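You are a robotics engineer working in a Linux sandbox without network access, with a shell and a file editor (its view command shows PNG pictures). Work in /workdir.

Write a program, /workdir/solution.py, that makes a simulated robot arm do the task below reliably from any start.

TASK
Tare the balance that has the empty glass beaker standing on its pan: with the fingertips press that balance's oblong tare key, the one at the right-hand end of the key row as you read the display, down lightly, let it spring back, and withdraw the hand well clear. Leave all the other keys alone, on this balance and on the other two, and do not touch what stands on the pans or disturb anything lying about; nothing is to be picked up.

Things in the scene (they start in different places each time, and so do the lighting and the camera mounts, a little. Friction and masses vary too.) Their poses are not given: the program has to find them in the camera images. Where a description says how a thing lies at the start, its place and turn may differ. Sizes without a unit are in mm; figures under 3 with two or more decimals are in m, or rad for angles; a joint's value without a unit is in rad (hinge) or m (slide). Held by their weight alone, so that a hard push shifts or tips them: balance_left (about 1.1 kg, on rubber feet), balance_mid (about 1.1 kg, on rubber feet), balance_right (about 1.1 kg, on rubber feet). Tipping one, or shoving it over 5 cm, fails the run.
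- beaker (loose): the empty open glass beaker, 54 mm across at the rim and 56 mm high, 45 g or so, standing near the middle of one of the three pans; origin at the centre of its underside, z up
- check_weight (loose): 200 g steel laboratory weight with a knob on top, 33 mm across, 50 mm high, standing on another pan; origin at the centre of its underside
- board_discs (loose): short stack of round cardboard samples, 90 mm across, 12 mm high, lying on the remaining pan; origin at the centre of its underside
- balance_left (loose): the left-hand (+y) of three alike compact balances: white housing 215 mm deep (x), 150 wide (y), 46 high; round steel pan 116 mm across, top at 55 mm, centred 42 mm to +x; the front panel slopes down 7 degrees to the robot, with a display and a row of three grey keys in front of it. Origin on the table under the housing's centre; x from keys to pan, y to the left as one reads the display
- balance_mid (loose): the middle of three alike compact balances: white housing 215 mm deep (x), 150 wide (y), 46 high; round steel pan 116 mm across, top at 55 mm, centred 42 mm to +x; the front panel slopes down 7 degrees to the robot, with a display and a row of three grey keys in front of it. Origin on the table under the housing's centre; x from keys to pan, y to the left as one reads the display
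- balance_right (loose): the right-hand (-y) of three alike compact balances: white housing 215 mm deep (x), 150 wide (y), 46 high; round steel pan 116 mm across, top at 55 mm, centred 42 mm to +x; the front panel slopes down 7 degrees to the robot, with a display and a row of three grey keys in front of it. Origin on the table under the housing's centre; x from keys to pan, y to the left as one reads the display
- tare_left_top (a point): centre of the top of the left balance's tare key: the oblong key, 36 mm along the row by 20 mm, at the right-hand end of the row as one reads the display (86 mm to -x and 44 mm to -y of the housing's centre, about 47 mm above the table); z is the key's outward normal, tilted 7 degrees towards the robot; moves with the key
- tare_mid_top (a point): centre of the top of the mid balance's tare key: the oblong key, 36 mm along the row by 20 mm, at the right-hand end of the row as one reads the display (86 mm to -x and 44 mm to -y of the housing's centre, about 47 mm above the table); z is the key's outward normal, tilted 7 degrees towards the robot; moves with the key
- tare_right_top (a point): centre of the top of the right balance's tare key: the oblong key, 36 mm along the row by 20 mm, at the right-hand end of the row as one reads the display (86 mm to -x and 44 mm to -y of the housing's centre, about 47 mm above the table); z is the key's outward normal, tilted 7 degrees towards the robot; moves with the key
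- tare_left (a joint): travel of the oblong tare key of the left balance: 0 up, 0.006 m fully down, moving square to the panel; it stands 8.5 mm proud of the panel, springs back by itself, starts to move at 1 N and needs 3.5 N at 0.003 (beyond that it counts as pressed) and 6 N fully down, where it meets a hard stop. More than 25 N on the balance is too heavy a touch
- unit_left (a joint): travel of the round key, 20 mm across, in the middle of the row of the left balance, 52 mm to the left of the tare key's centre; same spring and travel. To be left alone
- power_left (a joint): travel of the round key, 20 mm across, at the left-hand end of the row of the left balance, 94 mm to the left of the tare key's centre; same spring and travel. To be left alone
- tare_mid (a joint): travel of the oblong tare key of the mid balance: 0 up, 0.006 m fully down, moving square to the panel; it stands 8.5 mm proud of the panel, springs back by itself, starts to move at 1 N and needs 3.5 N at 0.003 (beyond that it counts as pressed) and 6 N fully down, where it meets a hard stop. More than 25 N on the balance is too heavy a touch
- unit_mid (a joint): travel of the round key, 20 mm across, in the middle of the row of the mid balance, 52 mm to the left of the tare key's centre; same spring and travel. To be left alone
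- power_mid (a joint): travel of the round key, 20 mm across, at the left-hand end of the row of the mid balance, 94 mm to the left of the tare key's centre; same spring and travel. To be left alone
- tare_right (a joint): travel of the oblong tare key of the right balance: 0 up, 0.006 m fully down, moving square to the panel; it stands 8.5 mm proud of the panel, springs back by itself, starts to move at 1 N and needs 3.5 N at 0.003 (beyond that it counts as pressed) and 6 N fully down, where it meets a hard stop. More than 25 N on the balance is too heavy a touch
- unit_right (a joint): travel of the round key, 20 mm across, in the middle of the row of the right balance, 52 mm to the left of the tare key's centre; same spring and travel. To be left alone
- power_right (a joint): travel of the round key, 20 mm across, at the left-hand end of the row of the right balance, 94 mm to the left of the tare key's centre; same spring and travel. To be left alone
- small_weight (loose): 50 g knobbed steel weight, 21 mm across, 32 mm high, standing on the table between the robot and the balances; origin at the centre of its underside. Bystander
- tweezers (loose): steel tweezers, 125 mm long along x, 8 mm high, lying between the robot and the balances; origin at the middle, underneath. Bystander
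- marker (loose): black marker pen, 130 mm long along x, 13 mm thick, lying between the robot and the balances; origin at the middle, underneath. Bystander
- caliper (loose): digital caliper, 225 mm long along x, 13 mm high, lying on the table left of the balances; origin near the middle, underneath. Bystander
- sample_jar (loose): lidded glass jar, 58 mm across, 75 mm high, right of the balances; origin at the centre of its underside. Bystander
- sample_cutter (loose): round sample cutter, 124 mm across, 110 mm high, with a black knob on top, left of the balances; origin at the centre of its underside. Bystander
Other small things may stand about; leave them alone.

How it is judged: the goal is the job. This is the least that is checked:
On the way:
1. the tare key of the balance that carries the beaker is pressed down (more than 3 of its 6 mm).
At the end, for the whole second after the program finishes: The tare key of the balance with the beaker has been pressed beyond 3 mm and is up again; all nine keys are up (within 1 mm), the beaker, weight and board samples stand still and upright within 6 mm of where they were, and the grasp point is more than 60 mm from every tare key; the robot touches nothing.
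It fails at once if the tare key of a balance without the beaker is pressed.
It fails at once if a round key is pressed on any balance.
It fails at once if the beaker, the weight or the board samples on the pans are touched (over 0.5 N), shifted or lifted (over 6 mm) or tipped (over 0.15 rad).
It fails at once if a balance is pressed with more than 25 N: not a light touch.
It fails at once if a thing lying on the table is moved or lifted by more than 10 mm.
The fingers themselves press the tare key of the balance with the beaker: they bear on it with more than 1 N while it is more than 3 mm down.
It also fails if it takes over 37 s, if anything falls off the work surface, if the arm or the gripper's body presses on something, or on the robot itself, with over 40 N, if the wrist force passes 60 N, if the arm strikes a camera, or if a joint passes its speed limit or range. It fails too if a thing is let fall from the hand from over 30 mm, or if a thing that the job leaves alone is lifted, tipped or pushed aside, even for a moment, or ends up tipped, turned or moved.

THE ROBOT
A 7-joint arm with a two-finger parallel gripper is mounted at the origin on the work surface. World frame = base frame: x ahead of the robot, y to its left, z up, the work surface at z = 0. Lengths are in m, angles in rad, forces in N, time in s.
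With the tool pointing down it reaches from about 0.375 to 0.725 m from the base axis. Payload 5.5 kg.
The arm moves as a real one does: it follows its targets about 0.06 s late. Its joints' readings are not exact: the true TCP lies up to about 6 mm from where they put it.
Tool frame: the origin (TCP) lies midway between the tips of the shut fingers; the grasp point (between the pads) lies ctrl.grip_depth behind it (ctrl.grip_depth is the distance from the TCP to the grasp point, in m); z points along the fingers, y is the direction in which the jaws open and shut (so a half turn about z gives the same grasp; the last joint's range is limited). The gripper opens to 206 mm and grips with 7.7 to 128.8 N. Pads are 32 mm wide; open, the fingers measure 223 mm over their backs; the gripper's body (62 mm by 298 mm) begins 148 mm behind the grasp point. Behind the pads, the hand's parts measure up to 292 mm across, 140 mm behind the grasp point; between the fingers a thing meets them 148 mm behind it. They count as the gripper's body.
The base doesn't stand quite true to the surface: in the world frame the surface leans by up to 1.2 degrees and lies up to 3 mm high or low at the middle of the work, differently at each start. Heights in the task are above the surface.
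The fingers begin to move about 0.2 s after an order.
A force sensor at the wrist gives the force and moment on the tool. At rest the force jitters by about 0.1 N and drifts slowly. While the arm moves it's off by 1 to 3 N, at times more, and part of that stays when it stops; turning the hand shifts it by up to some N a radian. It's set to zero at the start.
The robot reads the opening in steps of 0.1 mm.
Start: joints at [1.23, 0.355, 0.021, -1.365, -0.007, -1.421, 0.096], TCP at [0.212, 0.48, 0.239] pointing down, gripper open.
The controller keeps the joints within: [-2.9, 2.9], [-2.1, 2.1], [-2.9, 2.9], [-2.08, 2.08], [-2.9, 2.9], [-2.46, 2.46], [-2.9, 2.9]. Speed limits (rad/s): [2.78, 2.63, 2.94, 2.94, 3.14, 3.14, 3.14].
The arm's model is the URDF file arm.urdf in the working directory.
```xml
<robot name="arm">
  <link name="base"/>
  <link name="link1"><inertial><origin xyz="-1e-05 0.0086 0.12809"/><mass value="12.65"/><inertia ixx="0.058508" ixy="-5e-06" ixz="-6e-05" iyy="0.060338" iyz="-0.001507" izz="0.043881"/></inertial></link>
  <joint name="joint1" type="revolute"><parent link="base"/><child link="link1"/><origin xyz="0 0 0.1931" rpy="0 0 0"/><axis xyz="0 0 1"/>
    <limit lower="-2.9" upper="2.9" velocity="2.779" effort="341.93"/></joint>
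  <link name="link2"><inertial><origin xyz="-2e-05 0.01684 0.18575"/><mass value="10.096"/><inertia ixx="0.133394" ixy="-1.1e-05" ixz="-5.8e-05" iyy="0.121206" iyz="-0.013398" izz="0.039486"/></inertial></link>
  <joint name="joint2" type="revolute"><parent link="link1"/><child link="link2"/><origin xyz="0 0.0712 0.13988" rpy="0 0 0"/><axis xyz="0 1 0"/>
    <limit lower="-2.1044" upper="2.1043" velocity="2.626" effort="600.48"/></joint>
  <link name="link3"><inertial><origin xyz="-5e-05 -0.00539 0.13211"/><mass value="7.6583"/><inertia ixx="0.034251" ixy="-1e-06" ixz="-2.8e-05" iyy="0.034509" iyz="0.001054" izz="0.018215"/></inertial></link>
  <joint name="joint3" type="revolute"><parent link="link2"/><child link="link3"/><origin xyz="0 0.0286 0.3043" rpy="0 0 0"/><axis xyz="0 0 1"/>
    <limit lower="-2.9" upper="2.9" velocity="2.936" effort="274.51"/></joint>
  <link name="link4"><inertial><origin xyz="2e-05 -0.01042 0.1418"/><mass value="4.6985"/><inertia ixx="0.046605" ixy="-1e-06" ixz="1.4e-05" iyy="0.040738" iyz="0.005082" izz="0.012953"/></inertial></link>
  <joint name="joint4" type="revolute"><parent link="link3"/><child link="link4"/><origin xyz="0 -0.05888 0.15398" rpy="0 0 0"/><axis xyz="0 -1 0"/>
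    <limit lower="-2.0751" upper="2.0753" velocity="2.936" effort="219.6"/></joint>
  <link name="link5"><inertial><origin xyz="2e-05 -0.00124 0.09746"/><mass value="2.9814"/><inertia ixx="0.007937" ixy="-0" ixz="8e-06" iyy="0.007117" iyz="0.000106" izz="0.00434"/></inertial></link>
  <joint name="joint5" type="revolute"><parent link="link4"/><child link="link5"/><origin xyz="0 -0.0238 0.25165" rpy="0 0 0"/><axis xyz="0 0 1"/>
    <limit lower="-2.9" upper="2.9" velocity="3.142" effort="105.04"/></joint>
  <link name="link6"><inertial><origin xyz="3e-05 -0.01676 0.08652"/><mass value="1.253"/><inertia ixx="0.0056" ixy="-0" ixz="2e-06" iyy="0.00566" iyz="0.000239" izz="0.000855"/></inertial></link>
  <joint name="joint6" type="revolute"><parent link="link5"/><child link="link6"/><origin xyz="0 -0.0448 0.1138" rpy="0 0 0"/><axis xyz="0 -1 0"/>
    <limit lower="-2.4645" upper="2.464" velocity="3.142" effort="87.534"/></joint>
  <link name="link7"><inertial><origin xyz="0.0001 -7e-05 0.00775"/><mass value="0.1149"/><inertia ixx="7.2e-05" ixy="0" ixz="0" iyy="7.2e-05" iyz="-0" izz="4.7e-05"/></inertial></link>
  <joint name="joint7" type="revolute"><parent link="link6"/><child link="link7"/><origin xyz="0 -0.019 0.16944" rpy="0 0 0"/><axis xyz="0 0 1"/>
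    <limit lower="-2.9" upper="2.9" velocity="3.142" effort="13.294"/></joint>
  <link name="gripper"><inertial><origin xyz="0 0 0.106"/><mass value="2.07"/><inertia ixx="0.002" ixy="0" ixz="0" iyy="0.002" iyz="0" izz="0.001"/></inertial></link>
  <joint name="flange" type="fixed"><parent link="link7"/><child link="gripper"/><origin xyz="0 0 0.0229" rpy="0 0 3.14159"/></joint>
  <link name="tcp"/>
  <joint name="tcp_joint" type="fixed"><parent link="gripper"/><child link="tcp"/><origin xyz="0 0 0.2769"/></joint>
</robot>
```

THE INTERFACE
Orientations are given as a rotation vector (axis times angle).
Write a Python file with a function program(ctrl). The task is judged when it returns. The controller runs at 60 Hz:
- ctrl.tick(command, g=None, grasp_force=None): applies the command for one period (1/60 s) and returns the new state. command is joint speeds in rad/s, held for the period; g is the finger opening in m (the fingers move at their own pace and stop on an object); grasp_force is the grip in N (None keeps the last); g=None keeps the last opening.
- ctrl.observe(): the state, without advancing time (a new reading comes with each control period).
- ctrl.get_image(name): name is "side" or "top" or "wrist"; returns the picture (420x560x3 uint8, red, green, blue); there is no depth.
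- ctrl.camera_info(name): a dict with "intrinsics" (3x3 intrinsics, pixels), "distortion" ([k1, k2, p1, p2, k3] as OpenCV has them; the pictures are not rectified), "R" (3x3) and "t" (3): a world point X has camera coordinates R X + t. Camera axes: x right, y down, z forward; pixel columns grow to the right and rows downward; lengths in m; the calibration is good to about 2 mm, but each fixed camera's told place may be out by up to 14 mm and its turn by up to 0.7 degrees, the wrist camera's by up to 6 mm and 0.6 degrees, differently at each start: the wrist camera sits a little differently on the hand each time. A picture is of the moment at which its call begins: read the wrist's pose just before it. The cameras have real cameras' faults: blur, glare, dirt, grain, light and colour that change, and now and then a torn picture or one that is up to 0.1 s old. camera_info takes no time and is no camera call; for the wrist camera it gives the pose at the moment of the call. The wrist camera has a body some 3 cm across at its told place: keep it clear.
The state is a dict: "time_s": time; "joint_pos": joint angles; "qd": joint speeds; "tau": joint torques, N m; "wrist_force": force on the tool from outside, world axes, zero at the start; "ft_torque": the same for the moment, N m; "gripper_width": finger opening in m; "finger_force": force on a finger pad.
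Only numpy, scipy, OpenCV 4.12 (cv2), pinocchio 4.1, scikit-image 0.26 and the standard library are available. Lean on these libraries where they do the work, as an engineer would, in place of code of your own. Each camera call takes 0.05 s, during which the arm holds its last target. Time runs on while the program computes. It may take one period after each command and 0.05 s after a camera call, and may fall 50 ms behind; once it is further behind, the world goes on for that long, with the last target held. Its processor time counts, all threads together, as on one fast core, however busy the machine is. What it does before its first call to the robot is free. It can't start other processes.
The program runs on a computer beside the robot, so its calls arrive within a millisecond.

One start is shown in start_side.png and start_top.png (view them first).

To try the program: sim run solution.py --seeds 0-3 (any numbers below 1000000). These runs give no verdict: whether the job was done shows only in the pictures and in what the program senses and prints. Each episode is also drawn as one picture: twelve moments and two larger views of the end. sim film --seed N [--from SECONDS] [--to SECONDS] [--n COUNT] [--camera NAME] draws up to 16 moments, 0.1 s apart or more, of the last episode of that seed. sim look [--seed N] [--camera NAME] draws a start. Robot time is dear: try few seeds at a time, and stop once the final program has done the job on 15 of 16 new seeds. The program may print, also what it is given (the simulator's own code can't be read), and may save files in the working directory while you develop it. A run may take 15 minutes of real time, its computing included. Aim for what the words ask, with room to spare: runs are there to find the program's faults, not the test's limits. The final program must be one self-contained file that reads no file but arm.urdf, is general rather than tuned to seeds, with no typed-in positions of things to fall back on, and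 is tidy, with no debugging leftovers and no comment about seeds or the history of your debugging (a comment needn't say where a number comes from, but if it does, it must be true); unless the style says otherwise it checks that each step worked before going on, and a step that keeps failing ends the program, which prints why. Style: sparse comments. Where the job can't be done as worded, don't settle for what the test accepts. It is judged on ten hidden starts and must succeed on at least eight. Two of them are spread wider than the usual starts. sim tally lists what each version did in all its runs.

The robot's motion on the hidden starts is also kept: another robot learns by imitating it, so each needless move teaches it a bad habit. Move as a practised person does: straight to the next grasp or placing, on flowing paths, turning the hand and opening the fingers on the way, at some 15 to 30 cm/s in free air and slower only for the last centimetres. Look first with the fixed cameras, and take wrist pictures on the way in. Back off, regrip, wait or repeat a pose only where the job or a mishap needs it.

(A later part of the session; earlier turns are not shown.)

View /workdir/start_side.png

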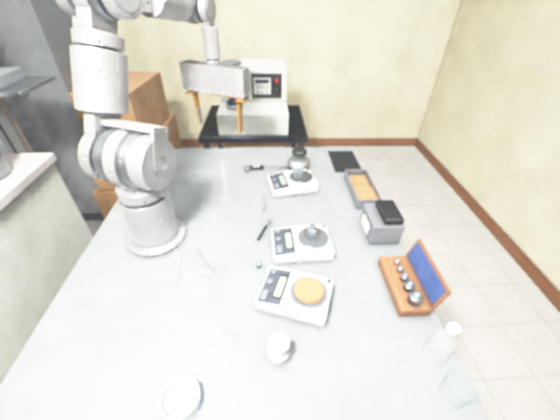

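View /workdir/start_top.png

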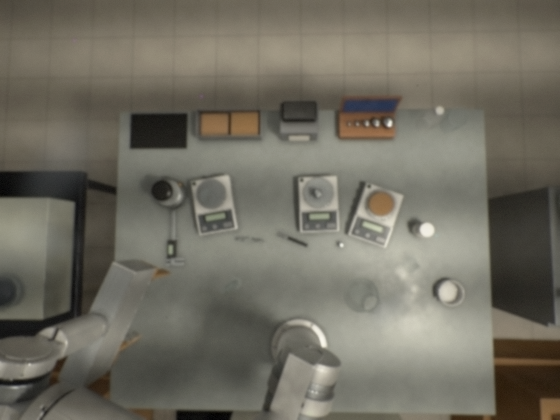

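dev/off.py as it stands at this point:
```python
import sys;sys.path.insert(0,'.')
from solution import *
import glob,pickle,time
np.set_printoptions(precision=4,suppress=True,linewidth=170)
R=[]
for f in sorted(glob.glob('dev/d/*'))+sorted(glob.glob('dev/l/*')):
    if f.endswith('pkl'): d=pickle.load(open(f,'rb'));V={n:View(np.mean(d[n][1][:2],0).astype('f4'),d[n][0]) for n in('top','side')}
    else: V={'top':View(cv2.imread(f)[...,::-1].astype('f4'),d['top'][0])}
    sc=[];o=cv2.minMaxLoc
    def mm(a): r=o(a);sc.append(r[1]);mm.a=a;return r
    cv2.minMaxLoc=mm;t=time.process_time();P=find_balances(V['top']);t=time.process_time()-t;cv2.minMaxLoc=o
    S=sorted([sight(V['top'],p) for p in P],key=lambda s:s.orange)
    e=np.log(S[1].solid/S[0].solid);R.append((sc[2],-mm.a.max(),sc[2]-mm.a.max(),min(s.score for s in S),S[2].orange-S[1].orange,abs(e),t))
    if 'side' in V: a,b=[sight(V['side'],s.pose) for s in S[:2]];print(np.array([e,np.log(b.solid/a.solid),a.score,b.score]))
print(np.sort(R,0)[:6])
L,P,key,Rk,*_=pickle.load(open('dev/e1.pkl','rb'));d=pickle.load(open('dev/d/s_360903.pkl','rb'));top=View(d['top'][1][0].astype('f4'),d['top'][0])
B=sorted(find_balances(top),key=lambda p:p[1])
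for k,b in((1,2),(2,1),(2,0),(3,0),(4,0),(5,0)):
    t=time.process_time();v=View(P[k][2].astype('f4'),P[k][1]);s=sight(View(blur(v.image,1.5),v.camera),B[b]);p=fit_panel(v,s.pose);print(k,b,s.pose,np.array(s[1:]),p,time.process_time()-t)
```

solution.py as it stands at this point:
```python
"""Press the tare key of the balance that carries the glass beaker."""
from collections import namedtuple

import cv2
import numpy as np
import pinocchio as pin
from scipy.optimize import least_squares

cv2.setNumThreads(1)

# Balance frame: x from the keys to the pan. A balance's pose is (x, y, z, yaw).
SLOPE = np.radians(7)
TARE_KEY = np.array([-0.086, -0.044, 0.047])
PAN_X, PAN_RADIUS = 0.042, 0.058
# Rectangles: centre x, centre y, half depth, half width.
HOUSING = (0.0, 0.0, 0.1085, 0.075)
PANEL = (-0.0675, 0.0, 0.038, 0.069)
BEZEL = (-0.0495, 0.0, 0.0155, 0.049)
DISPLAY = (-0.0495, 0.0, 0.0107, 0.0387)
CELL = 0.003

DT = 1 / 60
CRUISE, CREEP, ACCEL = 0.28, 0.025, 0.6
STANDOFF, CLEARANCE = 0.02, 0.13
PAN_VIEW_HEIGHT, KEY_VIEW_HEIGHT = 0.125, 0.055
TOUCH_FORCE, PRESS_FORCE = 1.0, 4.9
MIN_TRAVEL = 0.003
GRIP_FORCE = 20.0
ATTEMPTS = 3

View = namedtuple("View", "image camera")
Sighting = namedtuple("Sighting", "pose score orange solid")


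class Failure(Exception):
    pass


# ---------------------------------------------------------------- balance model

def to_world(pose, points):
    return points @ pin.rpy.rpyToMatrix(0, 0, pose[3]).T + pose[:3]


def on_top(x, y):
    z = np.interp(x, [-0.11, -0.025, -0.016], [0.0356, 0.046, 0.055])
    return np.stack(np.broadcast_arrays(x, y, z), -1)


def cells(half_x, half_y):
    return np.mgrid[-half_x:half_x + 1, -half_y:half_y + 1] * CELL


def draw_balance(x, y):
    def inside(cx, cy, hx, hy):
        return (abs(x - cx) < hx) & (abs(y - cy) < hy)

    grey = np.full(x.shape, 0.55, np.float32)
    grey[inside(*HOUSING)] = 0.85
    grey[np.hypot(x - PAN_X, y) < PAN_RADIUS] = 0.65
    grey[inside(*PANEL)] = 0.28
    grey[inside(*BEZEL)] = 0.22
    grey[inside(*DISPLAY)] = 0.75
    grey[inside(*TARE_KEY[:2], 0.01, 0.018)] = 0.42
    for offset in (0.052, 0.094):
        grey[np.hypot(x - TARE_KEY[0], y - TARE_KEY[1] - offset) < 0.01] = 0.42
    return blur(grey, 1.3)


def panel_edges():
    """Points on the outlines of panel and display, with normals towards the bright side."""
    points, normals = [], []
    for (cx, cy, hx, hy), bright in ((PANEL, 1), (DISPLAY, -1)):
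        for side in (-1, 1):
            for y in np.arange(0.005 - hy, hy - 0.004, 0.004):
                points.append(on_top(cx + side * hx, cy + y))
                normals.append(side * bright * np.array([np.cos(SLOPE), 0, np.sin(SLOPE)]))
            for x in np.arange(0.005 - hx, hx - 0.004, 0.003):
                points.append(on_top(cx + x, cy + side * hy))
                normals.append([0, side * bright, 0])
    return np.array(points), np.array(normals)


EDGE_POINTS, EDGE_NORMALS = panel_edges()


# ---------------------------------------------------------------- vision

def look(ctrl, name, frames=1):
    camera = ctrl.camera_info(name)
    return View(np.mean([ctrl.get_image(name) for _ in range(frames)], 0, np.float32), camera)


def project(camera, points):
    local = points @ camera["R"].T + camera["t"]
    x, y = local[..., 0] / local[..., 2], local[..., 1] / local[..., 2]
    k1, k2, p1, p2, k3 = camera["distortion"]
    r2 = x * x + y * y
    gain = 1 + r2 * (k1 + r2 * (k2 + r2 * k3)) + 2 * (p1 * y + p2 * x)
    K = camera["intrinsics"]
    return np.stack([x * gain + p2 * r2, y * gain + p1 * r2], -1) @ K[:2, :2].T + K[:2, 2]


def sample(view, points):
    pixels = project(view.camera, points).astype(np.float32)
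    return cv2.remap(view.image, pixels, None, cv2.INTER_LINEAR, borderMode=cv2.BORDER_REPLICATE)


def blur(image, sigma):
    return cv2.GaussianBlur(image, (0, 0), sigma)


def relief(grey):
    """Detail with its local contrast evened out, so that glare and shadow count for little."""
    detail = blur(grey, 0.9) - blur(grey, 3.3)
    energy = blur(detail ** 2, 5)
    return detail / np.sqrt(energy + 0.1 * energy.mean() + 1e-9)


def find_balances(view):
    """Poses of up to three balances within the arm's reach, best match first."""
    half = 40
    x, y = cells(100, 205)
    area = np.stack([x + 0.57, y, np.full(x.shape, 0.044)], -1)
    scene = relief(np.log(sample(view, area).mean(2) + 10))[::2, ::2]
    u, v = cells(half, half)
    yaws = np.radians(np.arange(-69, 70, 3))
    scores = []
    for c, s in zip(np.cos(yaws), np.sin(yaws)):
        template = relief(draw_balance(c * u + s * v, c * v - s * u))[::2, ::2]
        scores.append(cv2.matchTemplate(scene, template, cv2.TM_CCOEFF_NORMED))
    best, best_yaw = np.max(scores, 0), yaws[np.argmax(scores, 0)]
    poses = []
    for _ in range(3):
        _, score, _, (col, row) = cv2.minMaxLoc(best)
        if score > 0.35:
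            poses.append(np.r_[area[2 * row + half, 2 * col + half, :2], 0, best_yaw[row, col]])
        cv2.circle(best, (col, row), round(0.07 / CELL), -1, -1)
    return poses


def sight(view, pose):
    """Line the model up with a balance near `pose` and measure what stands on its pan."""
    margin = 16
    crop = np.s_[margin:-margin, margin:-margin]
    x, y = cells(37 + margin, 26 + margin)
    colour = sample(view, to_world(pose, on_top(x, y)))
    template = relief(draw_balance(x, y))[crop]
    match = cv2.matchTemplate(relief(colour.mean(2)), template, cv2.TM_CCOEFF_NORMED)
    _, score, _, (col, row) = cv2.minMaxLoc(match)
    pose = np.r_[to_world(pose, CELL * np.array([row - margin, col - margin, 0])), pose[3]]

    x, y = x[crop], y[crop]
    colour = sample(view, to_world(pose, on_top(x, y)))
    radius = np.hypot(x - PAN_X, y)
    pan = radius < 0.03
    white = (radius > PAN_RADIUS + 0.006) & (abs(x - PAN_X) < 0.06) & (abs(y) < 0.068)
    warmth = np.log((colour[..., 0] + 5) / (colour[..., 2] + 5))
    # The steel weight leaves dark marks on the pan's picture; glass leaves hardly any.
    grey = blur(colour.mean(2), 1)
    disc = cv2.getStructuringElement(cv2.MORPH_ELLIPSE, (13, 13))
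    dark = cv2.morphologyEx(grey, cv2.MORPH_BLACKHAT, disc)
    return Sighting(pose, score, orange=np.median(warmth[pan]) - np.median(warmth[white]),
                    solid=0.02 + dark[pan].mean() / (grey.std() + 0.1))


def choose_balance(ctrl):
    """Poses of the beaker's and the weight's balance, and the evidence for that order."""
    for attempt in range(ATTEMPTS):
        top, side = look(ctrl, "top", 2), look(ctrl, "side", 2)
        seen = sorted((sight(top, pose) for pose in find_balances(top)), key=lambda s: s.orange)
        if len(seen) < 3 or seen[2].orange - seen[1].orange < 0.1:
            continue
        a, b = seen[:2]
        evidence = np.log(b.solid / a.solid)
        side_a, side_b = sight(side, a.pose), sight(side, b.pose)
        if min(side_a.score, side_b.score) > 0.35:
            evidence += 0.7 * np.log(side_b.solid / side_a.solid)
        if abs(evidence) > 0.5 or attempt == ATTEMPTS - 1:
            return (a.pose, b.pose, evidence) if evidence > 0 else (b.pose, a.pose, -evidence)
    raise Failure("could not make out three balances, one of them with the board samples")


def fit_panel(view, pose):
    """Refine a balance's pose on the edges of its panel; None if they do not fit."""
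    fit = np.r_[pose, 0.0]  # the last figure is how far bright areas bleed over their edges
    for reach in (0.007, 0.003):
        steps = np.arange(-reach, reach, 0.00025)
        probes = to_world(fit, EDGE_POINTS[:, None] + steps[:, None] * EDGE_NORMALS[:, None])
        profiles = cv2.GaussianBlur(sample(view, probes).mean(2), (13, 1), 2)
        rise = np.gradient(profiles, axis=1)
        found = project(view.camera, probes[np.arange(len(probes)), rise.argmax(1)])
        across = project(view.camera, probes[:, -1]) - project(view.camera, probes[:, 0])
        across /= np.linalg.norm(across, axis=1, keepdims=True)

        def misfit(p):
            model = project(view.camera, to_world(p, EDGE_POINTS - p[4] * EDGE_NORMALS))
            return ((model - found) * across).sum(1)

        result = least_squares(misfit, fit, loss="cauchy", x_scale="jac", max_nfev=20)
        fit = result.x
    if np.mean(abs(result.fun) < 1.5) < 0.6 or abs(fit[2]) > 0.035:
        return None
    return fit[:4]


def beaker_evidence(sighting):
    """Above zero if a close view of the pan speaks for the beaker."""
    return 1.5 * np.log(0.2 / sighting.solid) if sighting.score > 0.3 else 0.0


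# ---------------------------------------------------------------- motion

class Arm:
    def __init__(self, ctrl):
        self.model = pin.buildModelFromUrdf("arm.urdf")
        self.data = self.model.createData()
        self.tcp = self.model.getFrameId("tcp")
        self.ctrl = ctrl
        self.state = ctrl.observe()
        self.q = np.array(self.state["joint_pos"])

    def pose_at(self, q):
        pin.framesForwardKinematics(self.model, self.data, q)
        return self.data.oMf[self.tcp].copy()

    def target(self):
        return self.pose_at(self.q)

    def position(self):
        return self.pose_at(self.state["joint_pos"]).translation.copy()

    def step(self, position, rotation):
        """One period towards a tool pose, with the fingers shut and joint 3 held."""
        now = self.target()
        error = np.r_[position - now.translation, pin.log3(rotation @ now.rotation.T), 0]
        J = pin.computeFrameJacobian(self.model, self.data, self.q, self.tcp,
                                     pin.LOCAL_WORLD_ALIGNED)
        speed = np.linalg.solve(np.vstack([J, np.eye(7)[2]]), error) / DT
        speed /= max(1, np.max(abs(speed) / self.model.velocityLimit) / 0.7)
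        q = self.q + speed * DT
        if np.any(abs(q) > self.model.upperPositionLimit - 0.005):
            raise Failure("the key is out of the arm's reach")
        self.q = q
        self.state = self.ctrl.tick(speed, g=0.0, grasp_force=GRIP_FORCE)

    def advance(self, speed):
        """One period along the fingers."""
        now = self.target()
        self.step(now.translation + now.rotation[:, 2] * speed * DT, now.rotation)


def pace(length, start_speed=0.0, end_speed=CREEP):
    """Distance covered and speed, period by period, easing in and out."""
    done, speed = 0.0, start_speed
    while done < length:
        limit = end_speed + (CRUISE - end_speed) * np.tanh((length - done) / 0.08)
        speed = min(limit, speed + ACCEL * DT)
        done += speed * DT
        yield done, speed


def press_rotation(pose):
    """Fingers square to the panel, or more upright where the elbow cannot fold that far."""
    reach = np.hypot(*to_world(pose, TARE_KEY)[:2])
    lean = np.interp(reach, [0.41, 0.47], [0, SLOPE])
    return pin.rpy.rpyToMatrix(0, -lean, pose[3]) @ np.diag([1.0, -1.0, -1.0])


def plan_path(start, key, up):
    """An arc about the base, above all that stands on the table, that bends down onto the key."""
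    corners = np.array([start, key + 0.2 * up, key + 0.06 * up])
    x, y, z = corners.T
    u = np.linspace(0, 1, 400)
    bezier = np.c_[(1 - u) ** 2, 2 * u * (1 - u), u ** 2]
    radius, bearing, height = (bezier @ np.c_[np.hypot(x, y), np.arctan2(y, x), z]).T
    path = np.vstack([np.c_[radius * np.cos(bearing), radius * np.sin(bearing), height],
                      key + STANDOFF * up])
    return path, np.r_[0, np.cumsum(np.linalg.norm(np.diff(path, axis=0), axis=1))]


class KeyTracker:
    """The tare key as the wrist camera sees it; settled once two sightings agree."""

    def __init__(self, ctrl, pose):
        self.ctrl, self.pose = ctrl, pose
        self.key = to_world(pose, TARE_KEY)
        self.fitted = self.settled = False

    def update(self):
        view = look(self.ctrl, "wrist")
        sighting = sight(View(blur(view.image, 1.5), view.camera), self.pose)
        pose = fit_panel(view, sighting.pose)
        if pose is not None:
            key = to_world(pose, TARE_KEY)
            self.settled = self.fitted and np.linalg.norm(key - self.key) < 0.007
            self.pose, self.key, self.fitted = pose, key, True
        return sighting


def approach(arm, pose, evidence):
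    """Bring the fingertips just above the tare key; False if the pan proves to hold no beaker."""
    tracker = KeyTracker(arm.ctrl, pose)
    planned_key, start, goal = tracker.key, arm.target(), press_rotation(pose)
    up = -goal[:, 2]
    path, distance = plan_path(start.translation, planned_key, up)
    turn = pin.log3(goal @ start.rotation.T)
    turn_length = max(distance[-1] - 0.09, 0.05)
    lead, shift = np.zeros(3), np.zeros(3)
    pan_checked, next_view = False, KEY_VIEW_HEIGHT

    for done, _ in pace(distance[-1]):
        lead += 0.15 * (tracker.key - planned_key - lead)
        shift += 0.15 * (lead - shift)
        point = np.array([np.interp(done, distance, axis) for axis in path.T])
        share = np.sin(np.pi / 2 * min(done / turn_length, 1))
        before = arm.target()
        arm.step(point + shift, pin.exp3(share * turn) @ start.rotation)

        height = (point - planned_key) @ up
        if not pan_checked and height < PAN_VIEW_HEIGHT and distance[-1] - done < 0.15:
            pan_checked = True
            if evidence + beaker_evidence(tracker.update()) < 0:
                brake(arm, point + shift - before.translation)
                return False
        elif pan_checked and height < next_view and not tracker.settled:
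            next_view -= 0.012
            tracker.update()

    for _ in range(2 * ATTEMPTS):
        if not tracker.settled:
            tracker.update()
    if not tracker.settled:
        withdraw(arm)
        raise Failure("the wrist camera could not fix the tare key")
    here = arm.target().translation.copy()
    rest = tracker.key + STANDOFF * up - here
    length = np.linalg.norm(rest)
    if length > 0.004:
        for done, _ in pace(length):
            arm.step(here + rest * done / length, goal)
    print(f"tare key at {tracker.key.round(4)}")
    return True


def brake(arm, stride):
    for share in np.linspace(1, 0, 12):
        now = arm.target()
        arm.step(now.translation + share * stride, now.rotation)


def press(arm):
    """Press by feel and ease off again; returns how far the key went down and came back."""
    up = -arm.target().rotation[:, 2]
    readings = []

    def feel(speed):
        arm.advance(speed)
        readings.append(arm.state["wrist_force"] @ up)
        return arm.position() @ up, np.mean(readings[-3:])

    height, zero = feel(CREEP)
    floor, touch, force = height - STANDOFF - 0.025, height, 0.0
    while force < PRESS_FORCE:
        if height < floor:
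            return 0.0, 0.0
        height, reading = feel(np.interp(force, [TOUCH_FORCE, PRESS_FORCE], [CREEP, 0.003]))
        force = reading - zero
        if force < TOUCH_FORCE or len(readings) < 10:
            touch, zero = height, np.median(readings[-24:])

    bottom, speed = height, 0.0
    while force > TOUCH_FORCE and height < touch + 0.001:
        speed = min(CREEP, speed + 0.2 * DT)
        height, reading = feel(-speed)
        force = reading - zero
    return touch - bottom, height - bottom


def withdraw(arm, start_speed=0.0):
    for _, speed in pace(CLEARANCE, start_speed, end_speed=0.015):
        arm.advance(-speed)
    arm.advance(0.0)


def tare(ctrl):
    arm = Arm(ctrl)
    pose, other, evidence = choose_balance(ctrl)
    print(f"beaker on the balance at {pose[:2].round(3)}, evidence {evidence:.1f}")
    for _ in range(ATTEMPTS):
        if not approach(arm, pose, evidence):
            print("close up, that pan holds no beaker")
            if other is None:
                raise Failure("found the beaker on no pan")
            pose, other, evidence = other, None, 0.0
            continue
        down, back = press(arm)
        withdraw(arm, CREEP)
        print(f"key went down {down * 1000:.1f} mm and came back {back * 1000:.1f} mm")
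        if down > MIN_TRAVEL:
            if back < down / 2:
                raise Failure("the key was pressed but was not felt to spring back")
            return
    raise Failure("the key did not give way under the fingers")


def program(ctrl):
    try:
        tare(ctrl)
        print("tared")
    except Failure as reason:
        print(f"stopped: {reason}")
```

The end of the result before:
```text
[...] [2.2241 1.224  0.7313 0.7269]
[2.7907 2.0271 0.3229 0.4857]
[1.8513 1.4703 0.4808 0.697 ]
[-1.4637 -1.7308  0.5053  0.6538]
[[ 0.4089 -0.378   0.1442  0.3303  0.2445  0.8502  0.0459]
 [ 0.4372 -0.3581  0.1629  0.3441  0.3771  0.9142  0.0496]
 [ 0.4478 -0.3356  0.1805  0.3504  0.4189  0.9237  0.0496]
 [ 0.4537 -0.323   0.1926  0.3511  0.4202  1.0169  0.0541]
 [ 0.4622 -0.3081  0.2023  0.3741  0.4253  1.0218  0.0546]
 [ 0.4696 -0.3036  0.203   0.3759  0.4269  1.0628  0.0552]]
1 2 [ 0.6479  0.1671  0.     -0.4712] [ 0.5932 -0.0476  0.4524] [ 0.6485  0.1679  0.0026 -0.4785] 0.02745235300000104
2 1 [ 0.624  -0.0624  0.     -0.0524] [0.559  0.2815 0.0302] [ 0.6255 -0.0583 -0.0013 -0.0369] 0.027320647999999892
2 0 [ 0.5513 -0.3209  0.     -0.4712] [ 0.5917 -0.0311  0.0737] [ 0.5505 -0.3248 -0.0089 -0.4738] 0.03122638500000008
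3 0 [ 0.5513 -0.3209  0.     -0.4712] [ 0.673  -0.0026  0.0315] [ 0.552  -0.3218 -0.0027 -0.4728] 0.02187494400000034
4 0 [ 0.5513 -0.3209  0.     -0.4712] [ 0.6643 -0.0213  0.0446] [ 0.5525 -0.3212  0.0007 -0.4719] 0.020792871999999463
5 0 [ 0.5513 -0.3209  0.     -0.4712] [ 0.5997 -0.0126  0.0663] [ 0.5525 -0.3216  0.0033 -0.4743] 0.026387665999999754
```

```bash
cd /workdir; for v in "1.5 3.3 5 0.1" "1.5 4.5 6 0.1" "1.5 3.3 8 0.2" "1.8 3 6 0.1"; do set -- $v; mkdir -p /tmp/v; sed "s/blur(grey, 0.9) - blur(grey, 3.3)/blur(grey, $1) - blur(grey, $2)/; s/detail \*\* 2, 5)/detail ** 2, $3)/; s/0.1 \* energy/$4 * energy/" solution.py > /tmp/v/solution.py; echo $v; sed "s#insert(0,'.')#insert(0,'/tmp/v')#" dev/off.py | python3 -B - | sed -n 13,15p; done
```

```text
1.5 3.3 5 0.1
[[ 0.3995 -0.4024  0.1276  0.3272  0.2445  0.8413  0.0438]
 [ 0.434  -0.3676  0.1387  0.3384  0.3758  0.8502  0.0448]
 [ 0.4419 -0.3585  0.1544  0.3399  0.4189  0.9142  0.0462]
1.5 4.5 6 0.1
[[ 0.3952 -0.4225  0.0989  0.3136  0.2457  0.8413  0.0705]
 [ 0.4178 -0.3771  0.1019  0.314   0.3758  0.8502  0.0707]
 [ 0.4369 -0.3678  0.1169  0.3291  0.4189  0.9142  0.0708]
1.5 3.3 8 0.2
[[ 0.4306 -0.39    0.1327  0.3255  0.2441  0.8413  0.0458]
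 [ 0.4506 -0.3845  0.1661  0.3444  0.3758  0.8502  0.0459]
 [ 0.4593 -0.3716  0.1735  0.3646  0.4189  0.9142  0.0462]
1.8 3 6 0.1
[[ 0.414  -0.4014  0.1299  0.3153  0.2441  0.6854  0.0701]
 [ 0.437  -0.3792  0.1426  0.3312  0.3758  0.8502  0.0702]
 [ 0.4495 -0.3678  0.1631  0.348   0.4189  0.9142  0.0703]
```

```bash
cd /workdir; for v in "0.85 0.55" "0.78 0.55" "0.8 0.7"; do set -- $v; sed "s/PAN_RADIUS\] = 0.65/PAN_RADIUS] = $1/; s/x.shape, 0.55/x.shape, $2/; s/detail \*\* 2, 5)/detail ** 2, 7)/" solution.py > /tmp/v/solution.py; echo $v; sed "s#insert(0,'.')#insert(0,'/tmp/v')#" dev/off.py | python3 -B - | sed -n 13,15p; done
```

```text
0.85 0.55
[[ 0.5631 -0.3736  0.2743  0.4811  0.2473  0.8502  0.065 ]
 [ 0.5655 -0.3693  0.2839  0.5084  0.3771  0.9142  0.0664]
 [ 0.5786 -0.3612  0.2868  0.5172  0.4194  0.9237  0.0671]
0.78 0.55
[[ 0.52   -0.3795  0.2383  0.4061  0.2473  0.8502  0.0679]
 [ 0.5227 -0.3683  0.2421  0.4386  0.3771  0.9142  0.068 ]
 [ 0.537  -0.3639  0.244   0.4505  0.4194  0.9237  0.068 ]
0.8 0.7
[[ 0.4478 -0.375   0.1616  0.374   0.2473  0.6854  0.0651]
 [ 0.4493 -0.3651  0.1638  0.3991  0.3771  0.8502  0.0676]
 [ 0.4496 -0.3378  0.1806  0.4237  0.4194  0.8914  0.0677]
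```

```bash
cd /workdir; sed -i '/PAN_RADIUS\] = 0.65/d; s/detail \*\* 2, 5)/detail ** 2, 7)/; s/if score > 0.35/if score > 0.4/' solution.py
cat > dev/wrap.py <<'E'

import pickle
_prog=program;_fit=fit_panel;_be=beaker_evidence;_press=press;LOG={'t':[],'i':[],'p':[]}
def fit_panel(v,p):
    r=_fit(v,p);print('  fit',LOG['t'][-1][0]['time_s'].__round__(2),None if r is None else to_world(r,TARE_KEY).round(4));return r
def beaker_evidence(s): print('  wrist solid %.3f score %.2f'%(s.solid,s.score));return _be(s)
def press(a):
    n=len(LOG['t']);r=_press(a);LOG['p'].append((n,len(LOG['t'])));return r
class W:
    def __init__(s,c): s.c=c;s.observe=c.observe;s.camera_info=c.camera_info
    def tick(s,u,**k): r=s.c.tick(u,**k);LOG['t'].append((r,u));return r
    def get_image(s,n): i=s.c.camera_info(n);r=s.c.get_image(n);LOG['i'].append((n,i,r));return r
def program(c):
    _prog(W(c));f='/workdir/dev/r/%d.pkl'%(abs(LOG['i'][0][1]['t'][0])*1e7);print(f);pickle.dump(LOG,open(f,'wb'))
E
cat > dev/pl.py <<'E'
import sys;sys.path.insert(0,'.')
from solution import *
import pickle,glob,os
m=pin.buildModelFromUrdf('arm.urdf');D=m.createData();fid=m.getFrameId('tcp');rows=[]
for f in sorted(glob.glob('dev/r/*'),key=os.path.getmtime)[-int(sys.argv[1]):]:
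    L=pickle.load(open(f,'rb'));o=np.full((420,560,3),255,'u1')
    if L['p']:
        a,b=L['p'][0];H=[];F=[]
        for s,u in L['t'][a-10:b+8]:
            pin.framesForwardKinematics(m,D,s['joint_pos']);T=D.oMf[fid]
            if not H: up=-T.rotation[:,2].copy()
            H.append(T.translation@up*1e3);F.append(s['wrist_force']@up)
        H=np.array(H)-min(H);F=np.array(F)-np.median(F[10:35])
        for k in range(8):cv2.line(o,(0,350-45*k),(560,350-45*k),(200,200,200));cv2.putText(o,'%dN'%k,(530,348-45*k),0,.4,0)
        for k in range(0,27,3):cv2.line(o,(10+20*k,0),(10+20*k,420),(200,200,200));cv2.putText(o,'%d'%k,(12+20*k,412),0,.4,0)
        P=np.c_[10+20*H,350-45*F].astype('i4');k=H.argmin();cv2.polylines(o,[P[:k+1]],0,(255,0,0));cv2.polylines(o,[P[k:]],0,(0,0,255))
    t=np.diff([s['time_s'] for s,u in L['t']]);print(f,'gaps',t[t>.02].round(3))
    I=[i[2] for i in L['i'] if i[0]=='wrist'];rows.append(np.hstack([I[0],I[-1],o]))
cv2.imwrite('dev/a.png',np.vstack(rows)[...,::-1])
E
mkdir -p dev/r; cat solution.py dev/wrap.py > dev/r.py; sim run dev/r.py --seeds 0,3,51; python3 dev/pl.py 3
```

View /workdir/dev/a.png

```text
seed 0: ran (9.02 s)
  peaks (forces smoothed over 0.04 s; joint_speed as a share of its limit): {'wrist_N': 6.65, 'joint_speed': 0.2}
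  printed:
    beaker on the balance at [ 0.558 -0.321], evidence 2.2
      fit 3.57 [ 0.4549 -0.3218  0.0388]
      wrist solid 0.028 score 0.77
      fit 4.13 [ 0.4559 -0.3214  0.0495]
      fit 4.28 [ 0.4559 -0.3215  0.0505]
    tare key at [ 0.4559 -0.3215  0.0505]
    key went down 4.7 mm and came back 4.8 mm
    tared
    /workdir/dev/r/360903.pkl
seed 3: ran (7.38 s)
  peaks (forces smoothed over 0.04 s; joint_speed as a share of its limit): {'wrist_N': 6.55, 'joint_speed': 0.3}
  printed:
    beaker on the balance at [0.619 0.174], evidence 3.0
      fit 1.98 [0.5222 0.1703 0.0521]
      wrist solid 0.069 score 0.66
      fit 2.42 [0.522  0.1708 0.0532]
    tare key at [0.522  0.1708 0.0532]
    key went down 4.6 mm and came back 5.5 mm
    tared
    /workdir/dev/r/379355.pkl
seed 51: ran (7.72 s)
  peaks (forces smoothed over 0.04 s; joint_speed as a share of its limit): {'wrist_N': 6.45, 'joint_speed': 0.22}
  printed:
    beaker on the balance at [0.558 0.015], evidence 2.9
      fit 2.65 [ 0.5151 -0.0738  0.0414]
      wrist solid 0.096 score 0.69
      fit 3.15 [ 0.5156 -0.0742  0.0453]
    tare key at [ 0.5156 -0.0742  0.0453]
    key went down 4.5 mm and came back 5.0 mm
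    tared
    /workdir/dev/r/467312.pkl
seed 0 drawn, picture: /workdir/pics/film_16_0.png
seed 3 drawn, picture: /workdir/pics/film_16_3.png
seed 51 drawn, picture: /workdir/pics/film_16_51.png
3 run
dev/r/379355.pkl gaps [0.067 0.067]
dev/r/467312.pkl gaps [0.067 0.067]
dev/r/360903.pkl gaps [0.067 0.067 0.067]
```

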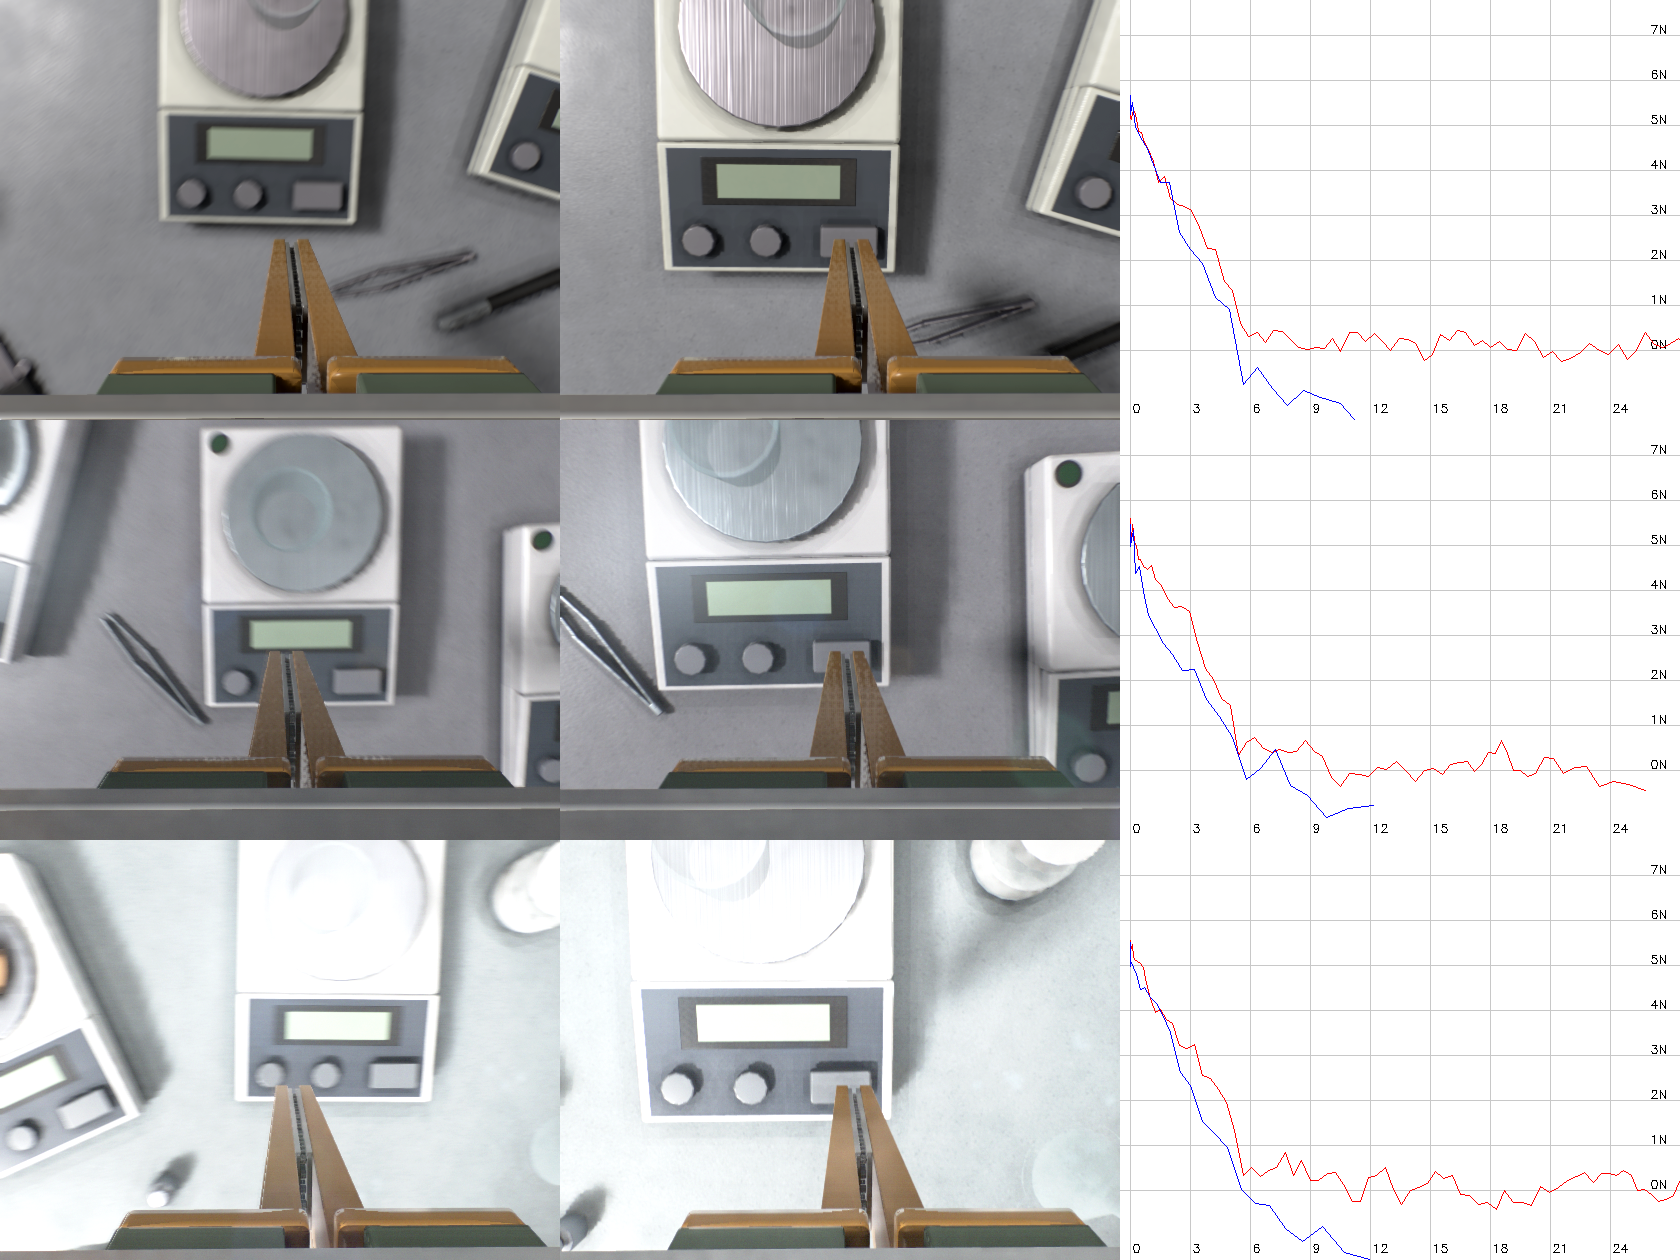

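```bash
cd /workdir; python3 - <<'E'
s=open('solution.py').read()
s=s.replace("self.settled = self.fitted and np.linalg.norm(key - self.key) < 0.007","self.settled = self.fitted and np.all(abs(key - self.key) < [0.007, 0.007, 0.015])")
s=s.replace("    corners = np.array([start, key + 0.2 * up, key + 0.06 * up])","    apex = min(0.2, CLEARANCE + np.linalg.norm(np.cross(start - key, up)))\n    corners = np.array([start, key + apex * up, key + 0.06 * up])")
open('solution.py','w').write(s)
E
cat > dev/kin.py <<'E'
import sys;sys.path.insert(0,'.')
import solution as S, numpy as np, itertools
class C:
    def __init__(s): s.q=np.array([1.23,.355,.021,-1.365,-.007,-1.421,.096]);s.Q=[];s.U=[]
    def observe(s): return {'joint_pos':s.q}
    def tick(s,u,**k): s.q=s.q+u/60;s.Q.append(s.q);s.U.append(u);return s.observe()
def up(s): s.settled=True;return S.Sighting(0,1,0,.05)
S.KeyTracker.update=up;S.print=lambda*a:0
for r in(.37,.39,.41,.44,.47,.6,.7,.74,.77):
    Q=[];U=[];bad=0
    for az,y in itertools.product((-.8,0,.7),(-.9,0,.9)):
        p=np.array([0,0,0,y]);p[:2]=r*np.array([np.cos(az),np.sin(az)])-S.to_world(p,S.TARE_KEY)[:2];c=C();a=S.Arm(c)
        try:
            S.approach(a,p,1)
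            for k in range(80):a.advance(.025)
            S.withdraw(a)
        except S.Failure: bad+=1
        Q+=c.Q;U+=c.U
    print(r,bad,np.abs(Q).max(0).round(2),np.abs(U).max(0).round(2))
E
python3 dev/kin.py
cat solution.py dev/wrap.py - > dev/r.py <<'E'
_cb=choose_balance;_p2=press;N=[0]
def choose_balance(c): a,b,e=_cb(c);return b,a,0.3
def press(a):
    r=_p2(a);N[0]+=1;return (0,0) if N[0]==1 else r
E
sim run dev/r.py --seeds 46,5; python3 dev/pl.py 2
```

View /workdir/dev/a.png

View /workdir/pics/film_16_0.png

```text
seed 46: ran (13.5 s)
  peaks (forces smoothed over 0.04 s; joint_speed as a share of its limit): {'wrist_N': 6.71, 'joint_speed': 0.22}
  printed:
    beaker on the balance at [0.663 0.258], evidence 0.3
      fit 1.97 [0.5836 0.2307 0.0464]
      wrist solid 0.500 score 0.73
    close up, that pan holds no beaker
      fit 4.12 [ 0.4764 -0.2555  0.0453]
      wrist solid 0.072 score 0.63
      fit 4.63 [ 0.4767 -0.2556  0.0531]
    tare key at [ 0.4767 -0.2556  0.0531]
    key went down 0.0 mm and came back 0.0 mm
      fit 8.35 [ 0.4772 -0.2552  0.0522]
      wrist solid 0.097 score 0.66
      fit 8.78 [ 0.4768 -0.2555  0.0529]
    tare key at [ 0.4768 -0.2555  0.0529]
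    key went down 4.9 mm and came back 6.4 mm
    tared
    /workdir/dev/r/392771.pkl
seed 5: ran (12.88 s)
  peaks (forces smoothed over 0.04 s; joint_speed as a share of its limit): {'wrist_N': 6.03, 'joint_speed': 0.29}
  printed:
    beaker on the balance at [0.582 0.393], evidence 0.3
      fit 1.53 [0.5032 0.3456 0.0533]
      wrist solid 0.464 score 0.67
    close up, that pan holds no beaker
      fit 3.78 [ 0.544  -0.1866  0.0349]
      wrist solid 0.092 score 0.71
      fit 4.32 [ 0.5452 -0.186   0.0439]
    tare key at [ 0.5452 -0.186   0.0439]
    key went down 0.0 mm and came back 0.0 mm
      fit 7.77 [ 0.5451 -0.186   0.0432]
      wrist solid 0.090 score 0.71
      fit 8.22 [ 0.5452 -0.186   0.0439]
    tare key at [ 0.5452 -0.186   0.0439]
    key went down 4.2 mm and came back 4.4 mm
    tared
    /workdir/dev/r/428376.pkl
seed 5 drawn, picture: /workdir/pics/film_18_5.png
seed 46 drawn, picture: /workdir/pics/film_18_46.png
2 run
dev/r/392771.pkl gaps [0.067 0.067 0.067 0.067 0.067]
dev/r/428376.pkl gaps [0.067 0.067 0.067 0.067 0.067]
Traceback (most recent call last):
  File "/workdir/dev/kin.py", line 12, in <module>
    p=np.array([0,0,0,y]);p[:2]=r*np.array([np.cos(az),np.sin(az)])-S.to_world(p,S.TARE_KEY)[:2];c=C();a=S.Arm(c)
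                                                                    ~~~~~~~~~~^^^^^^^^^^^^^^
  File "/workdir/solution.py", line 42, in to_world
    return points @ pin.rpy.rpyToMatrix(0, 0, pose[3]).T + pose[:3]
                    ~~~~~~~~~~~~~~~~~~~^^^^^^^^^^^^^^^
Boost.Python.ArgumentError: Python argument types in
    None.rpyToMatrix(int, int, numpy.int64)
did not match C++ signature:
    rpyToMatrix(Eigen::MatrixBase<Eigen::Matrix<double, 3, 1, 0, 3, 1> > rpy)
    rpyToMatrix(double roll, double pitch, double yaw)
```

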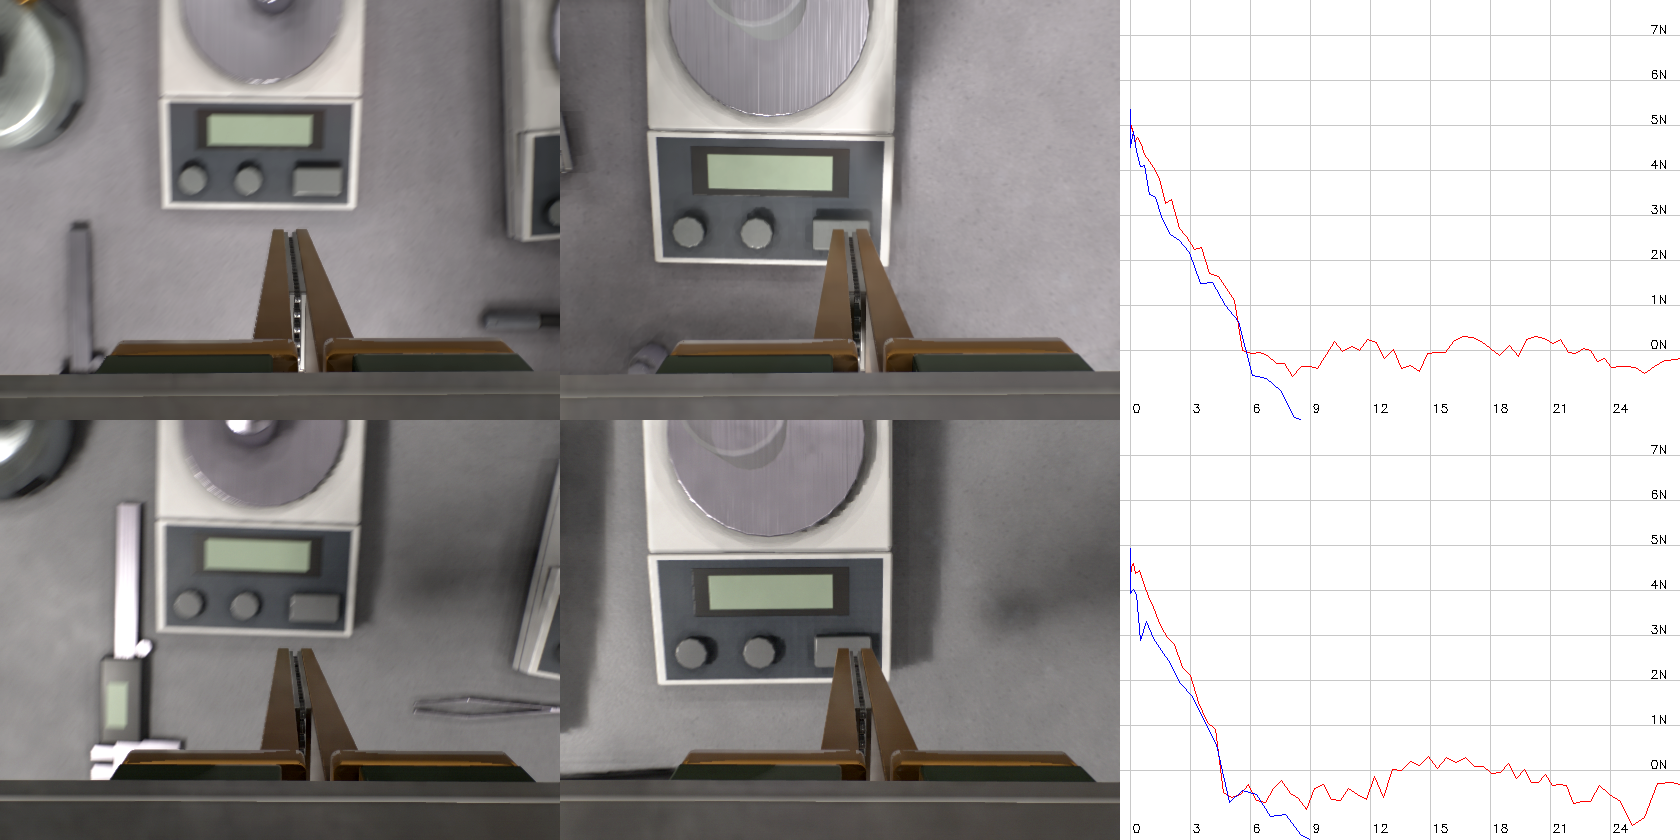

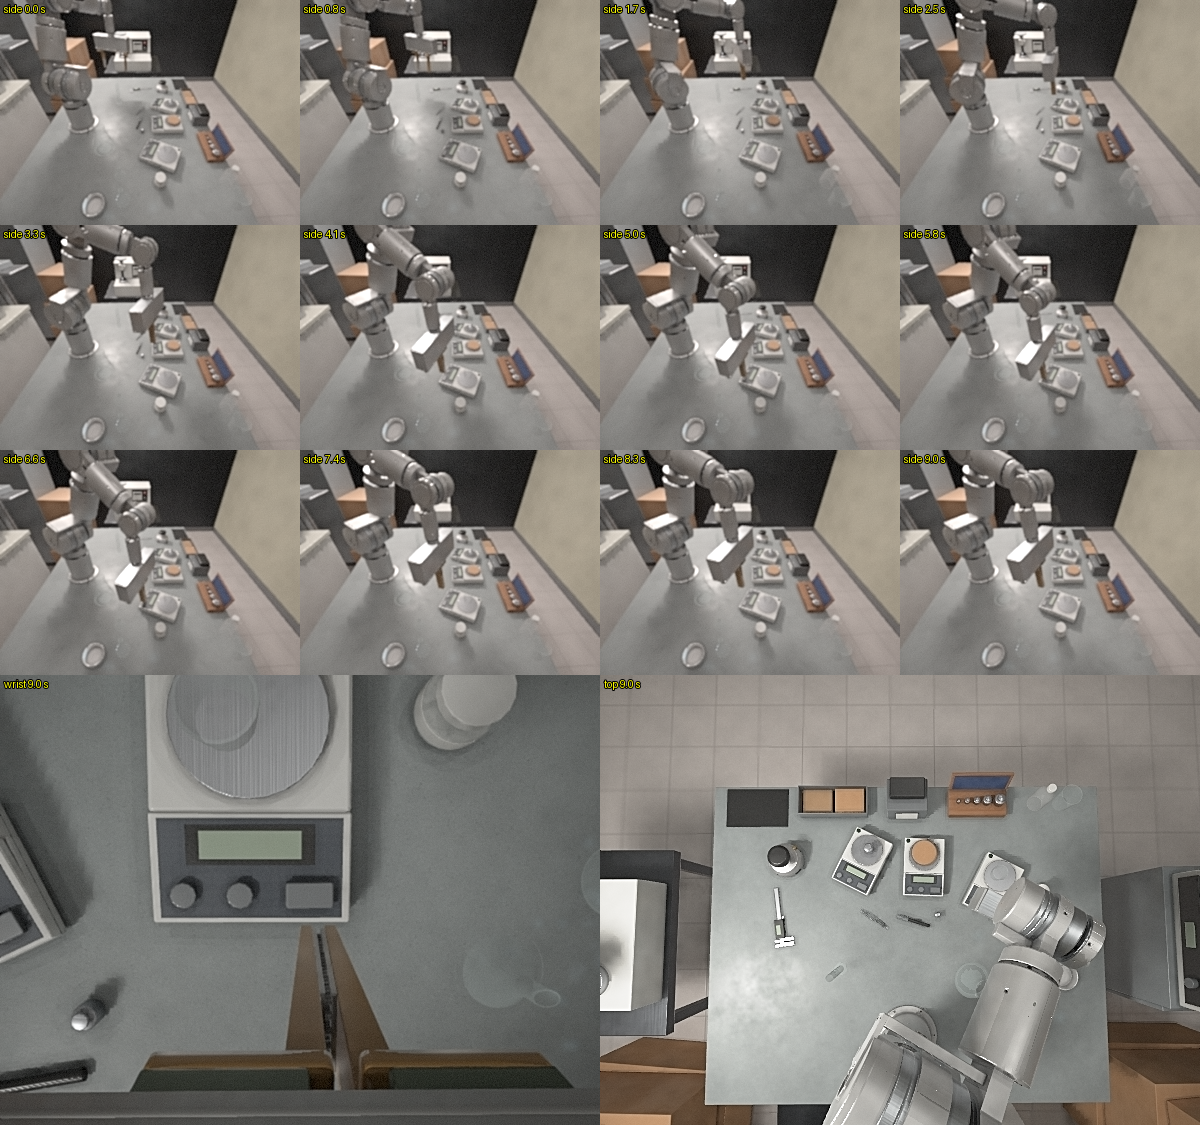

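```bash
cd /workdir; sed -i 's/PRESS_FORCE = 1.0, 4.9/PRESS_FORCE = 1.0, 5.1/' solution.py; sed -i 's/\[0,0,0,y\]/[0.,0,0,y]/' dev/kin.py; python3 dev/kin.py
```

```text
0.37 9 [1.23 0.35 0.02 2.07 0.01 1.42 1.75] [0.65 0.42 0.   0.76 0.01 0.65 2.2 ]
0.39 9 [1.23 0.35 0.02 2.07 0.01 1.42 1.74] [0.65 0.38 0.   0.77 0.01 0.64 2.2 ]
0.41 0 [1.23 0.35 0.02 2.04 0.01 1.42 1.74] [0.67 0.34 0.   0.73 0.01 0.65 2.2 ]
0.44 0 [1.23 0.39 0.02 2.04 0.09 1.42 1.84] [0.73 0.36 0.   0.84 0.09 0.64 2.2 ]
0.47 0 [1.23 0.46 0.02 2.04 0.18 1.42 1.93] [0.74 0.39 0.   0.84 0.17 0.86 2.2 ]
0.6 0 [1.23 0.69 0.02 1.65 0.15 1.43 1.85] [0.59 0.42 0.   0.32 0.18 0.52 2.2 ]
0.7 0 [1.23 0.9  0.02 1.36 0.14 1.59 1.8 ] [0.52 0.46 0.   0.61 0.18 0.51 2.2 ]
0.74 0 [1.23 1.01 0.02 1.36 0.14 1.76 1.78] [0.52 0.54 0.   0.78 0.18 0.55 2.15]
0.77 0 [1.23 1.25 0.02 1.36 0.15 1.97 1.75] [0.51 0.95 0.   2.06 0.17 1.24 2.03]
```

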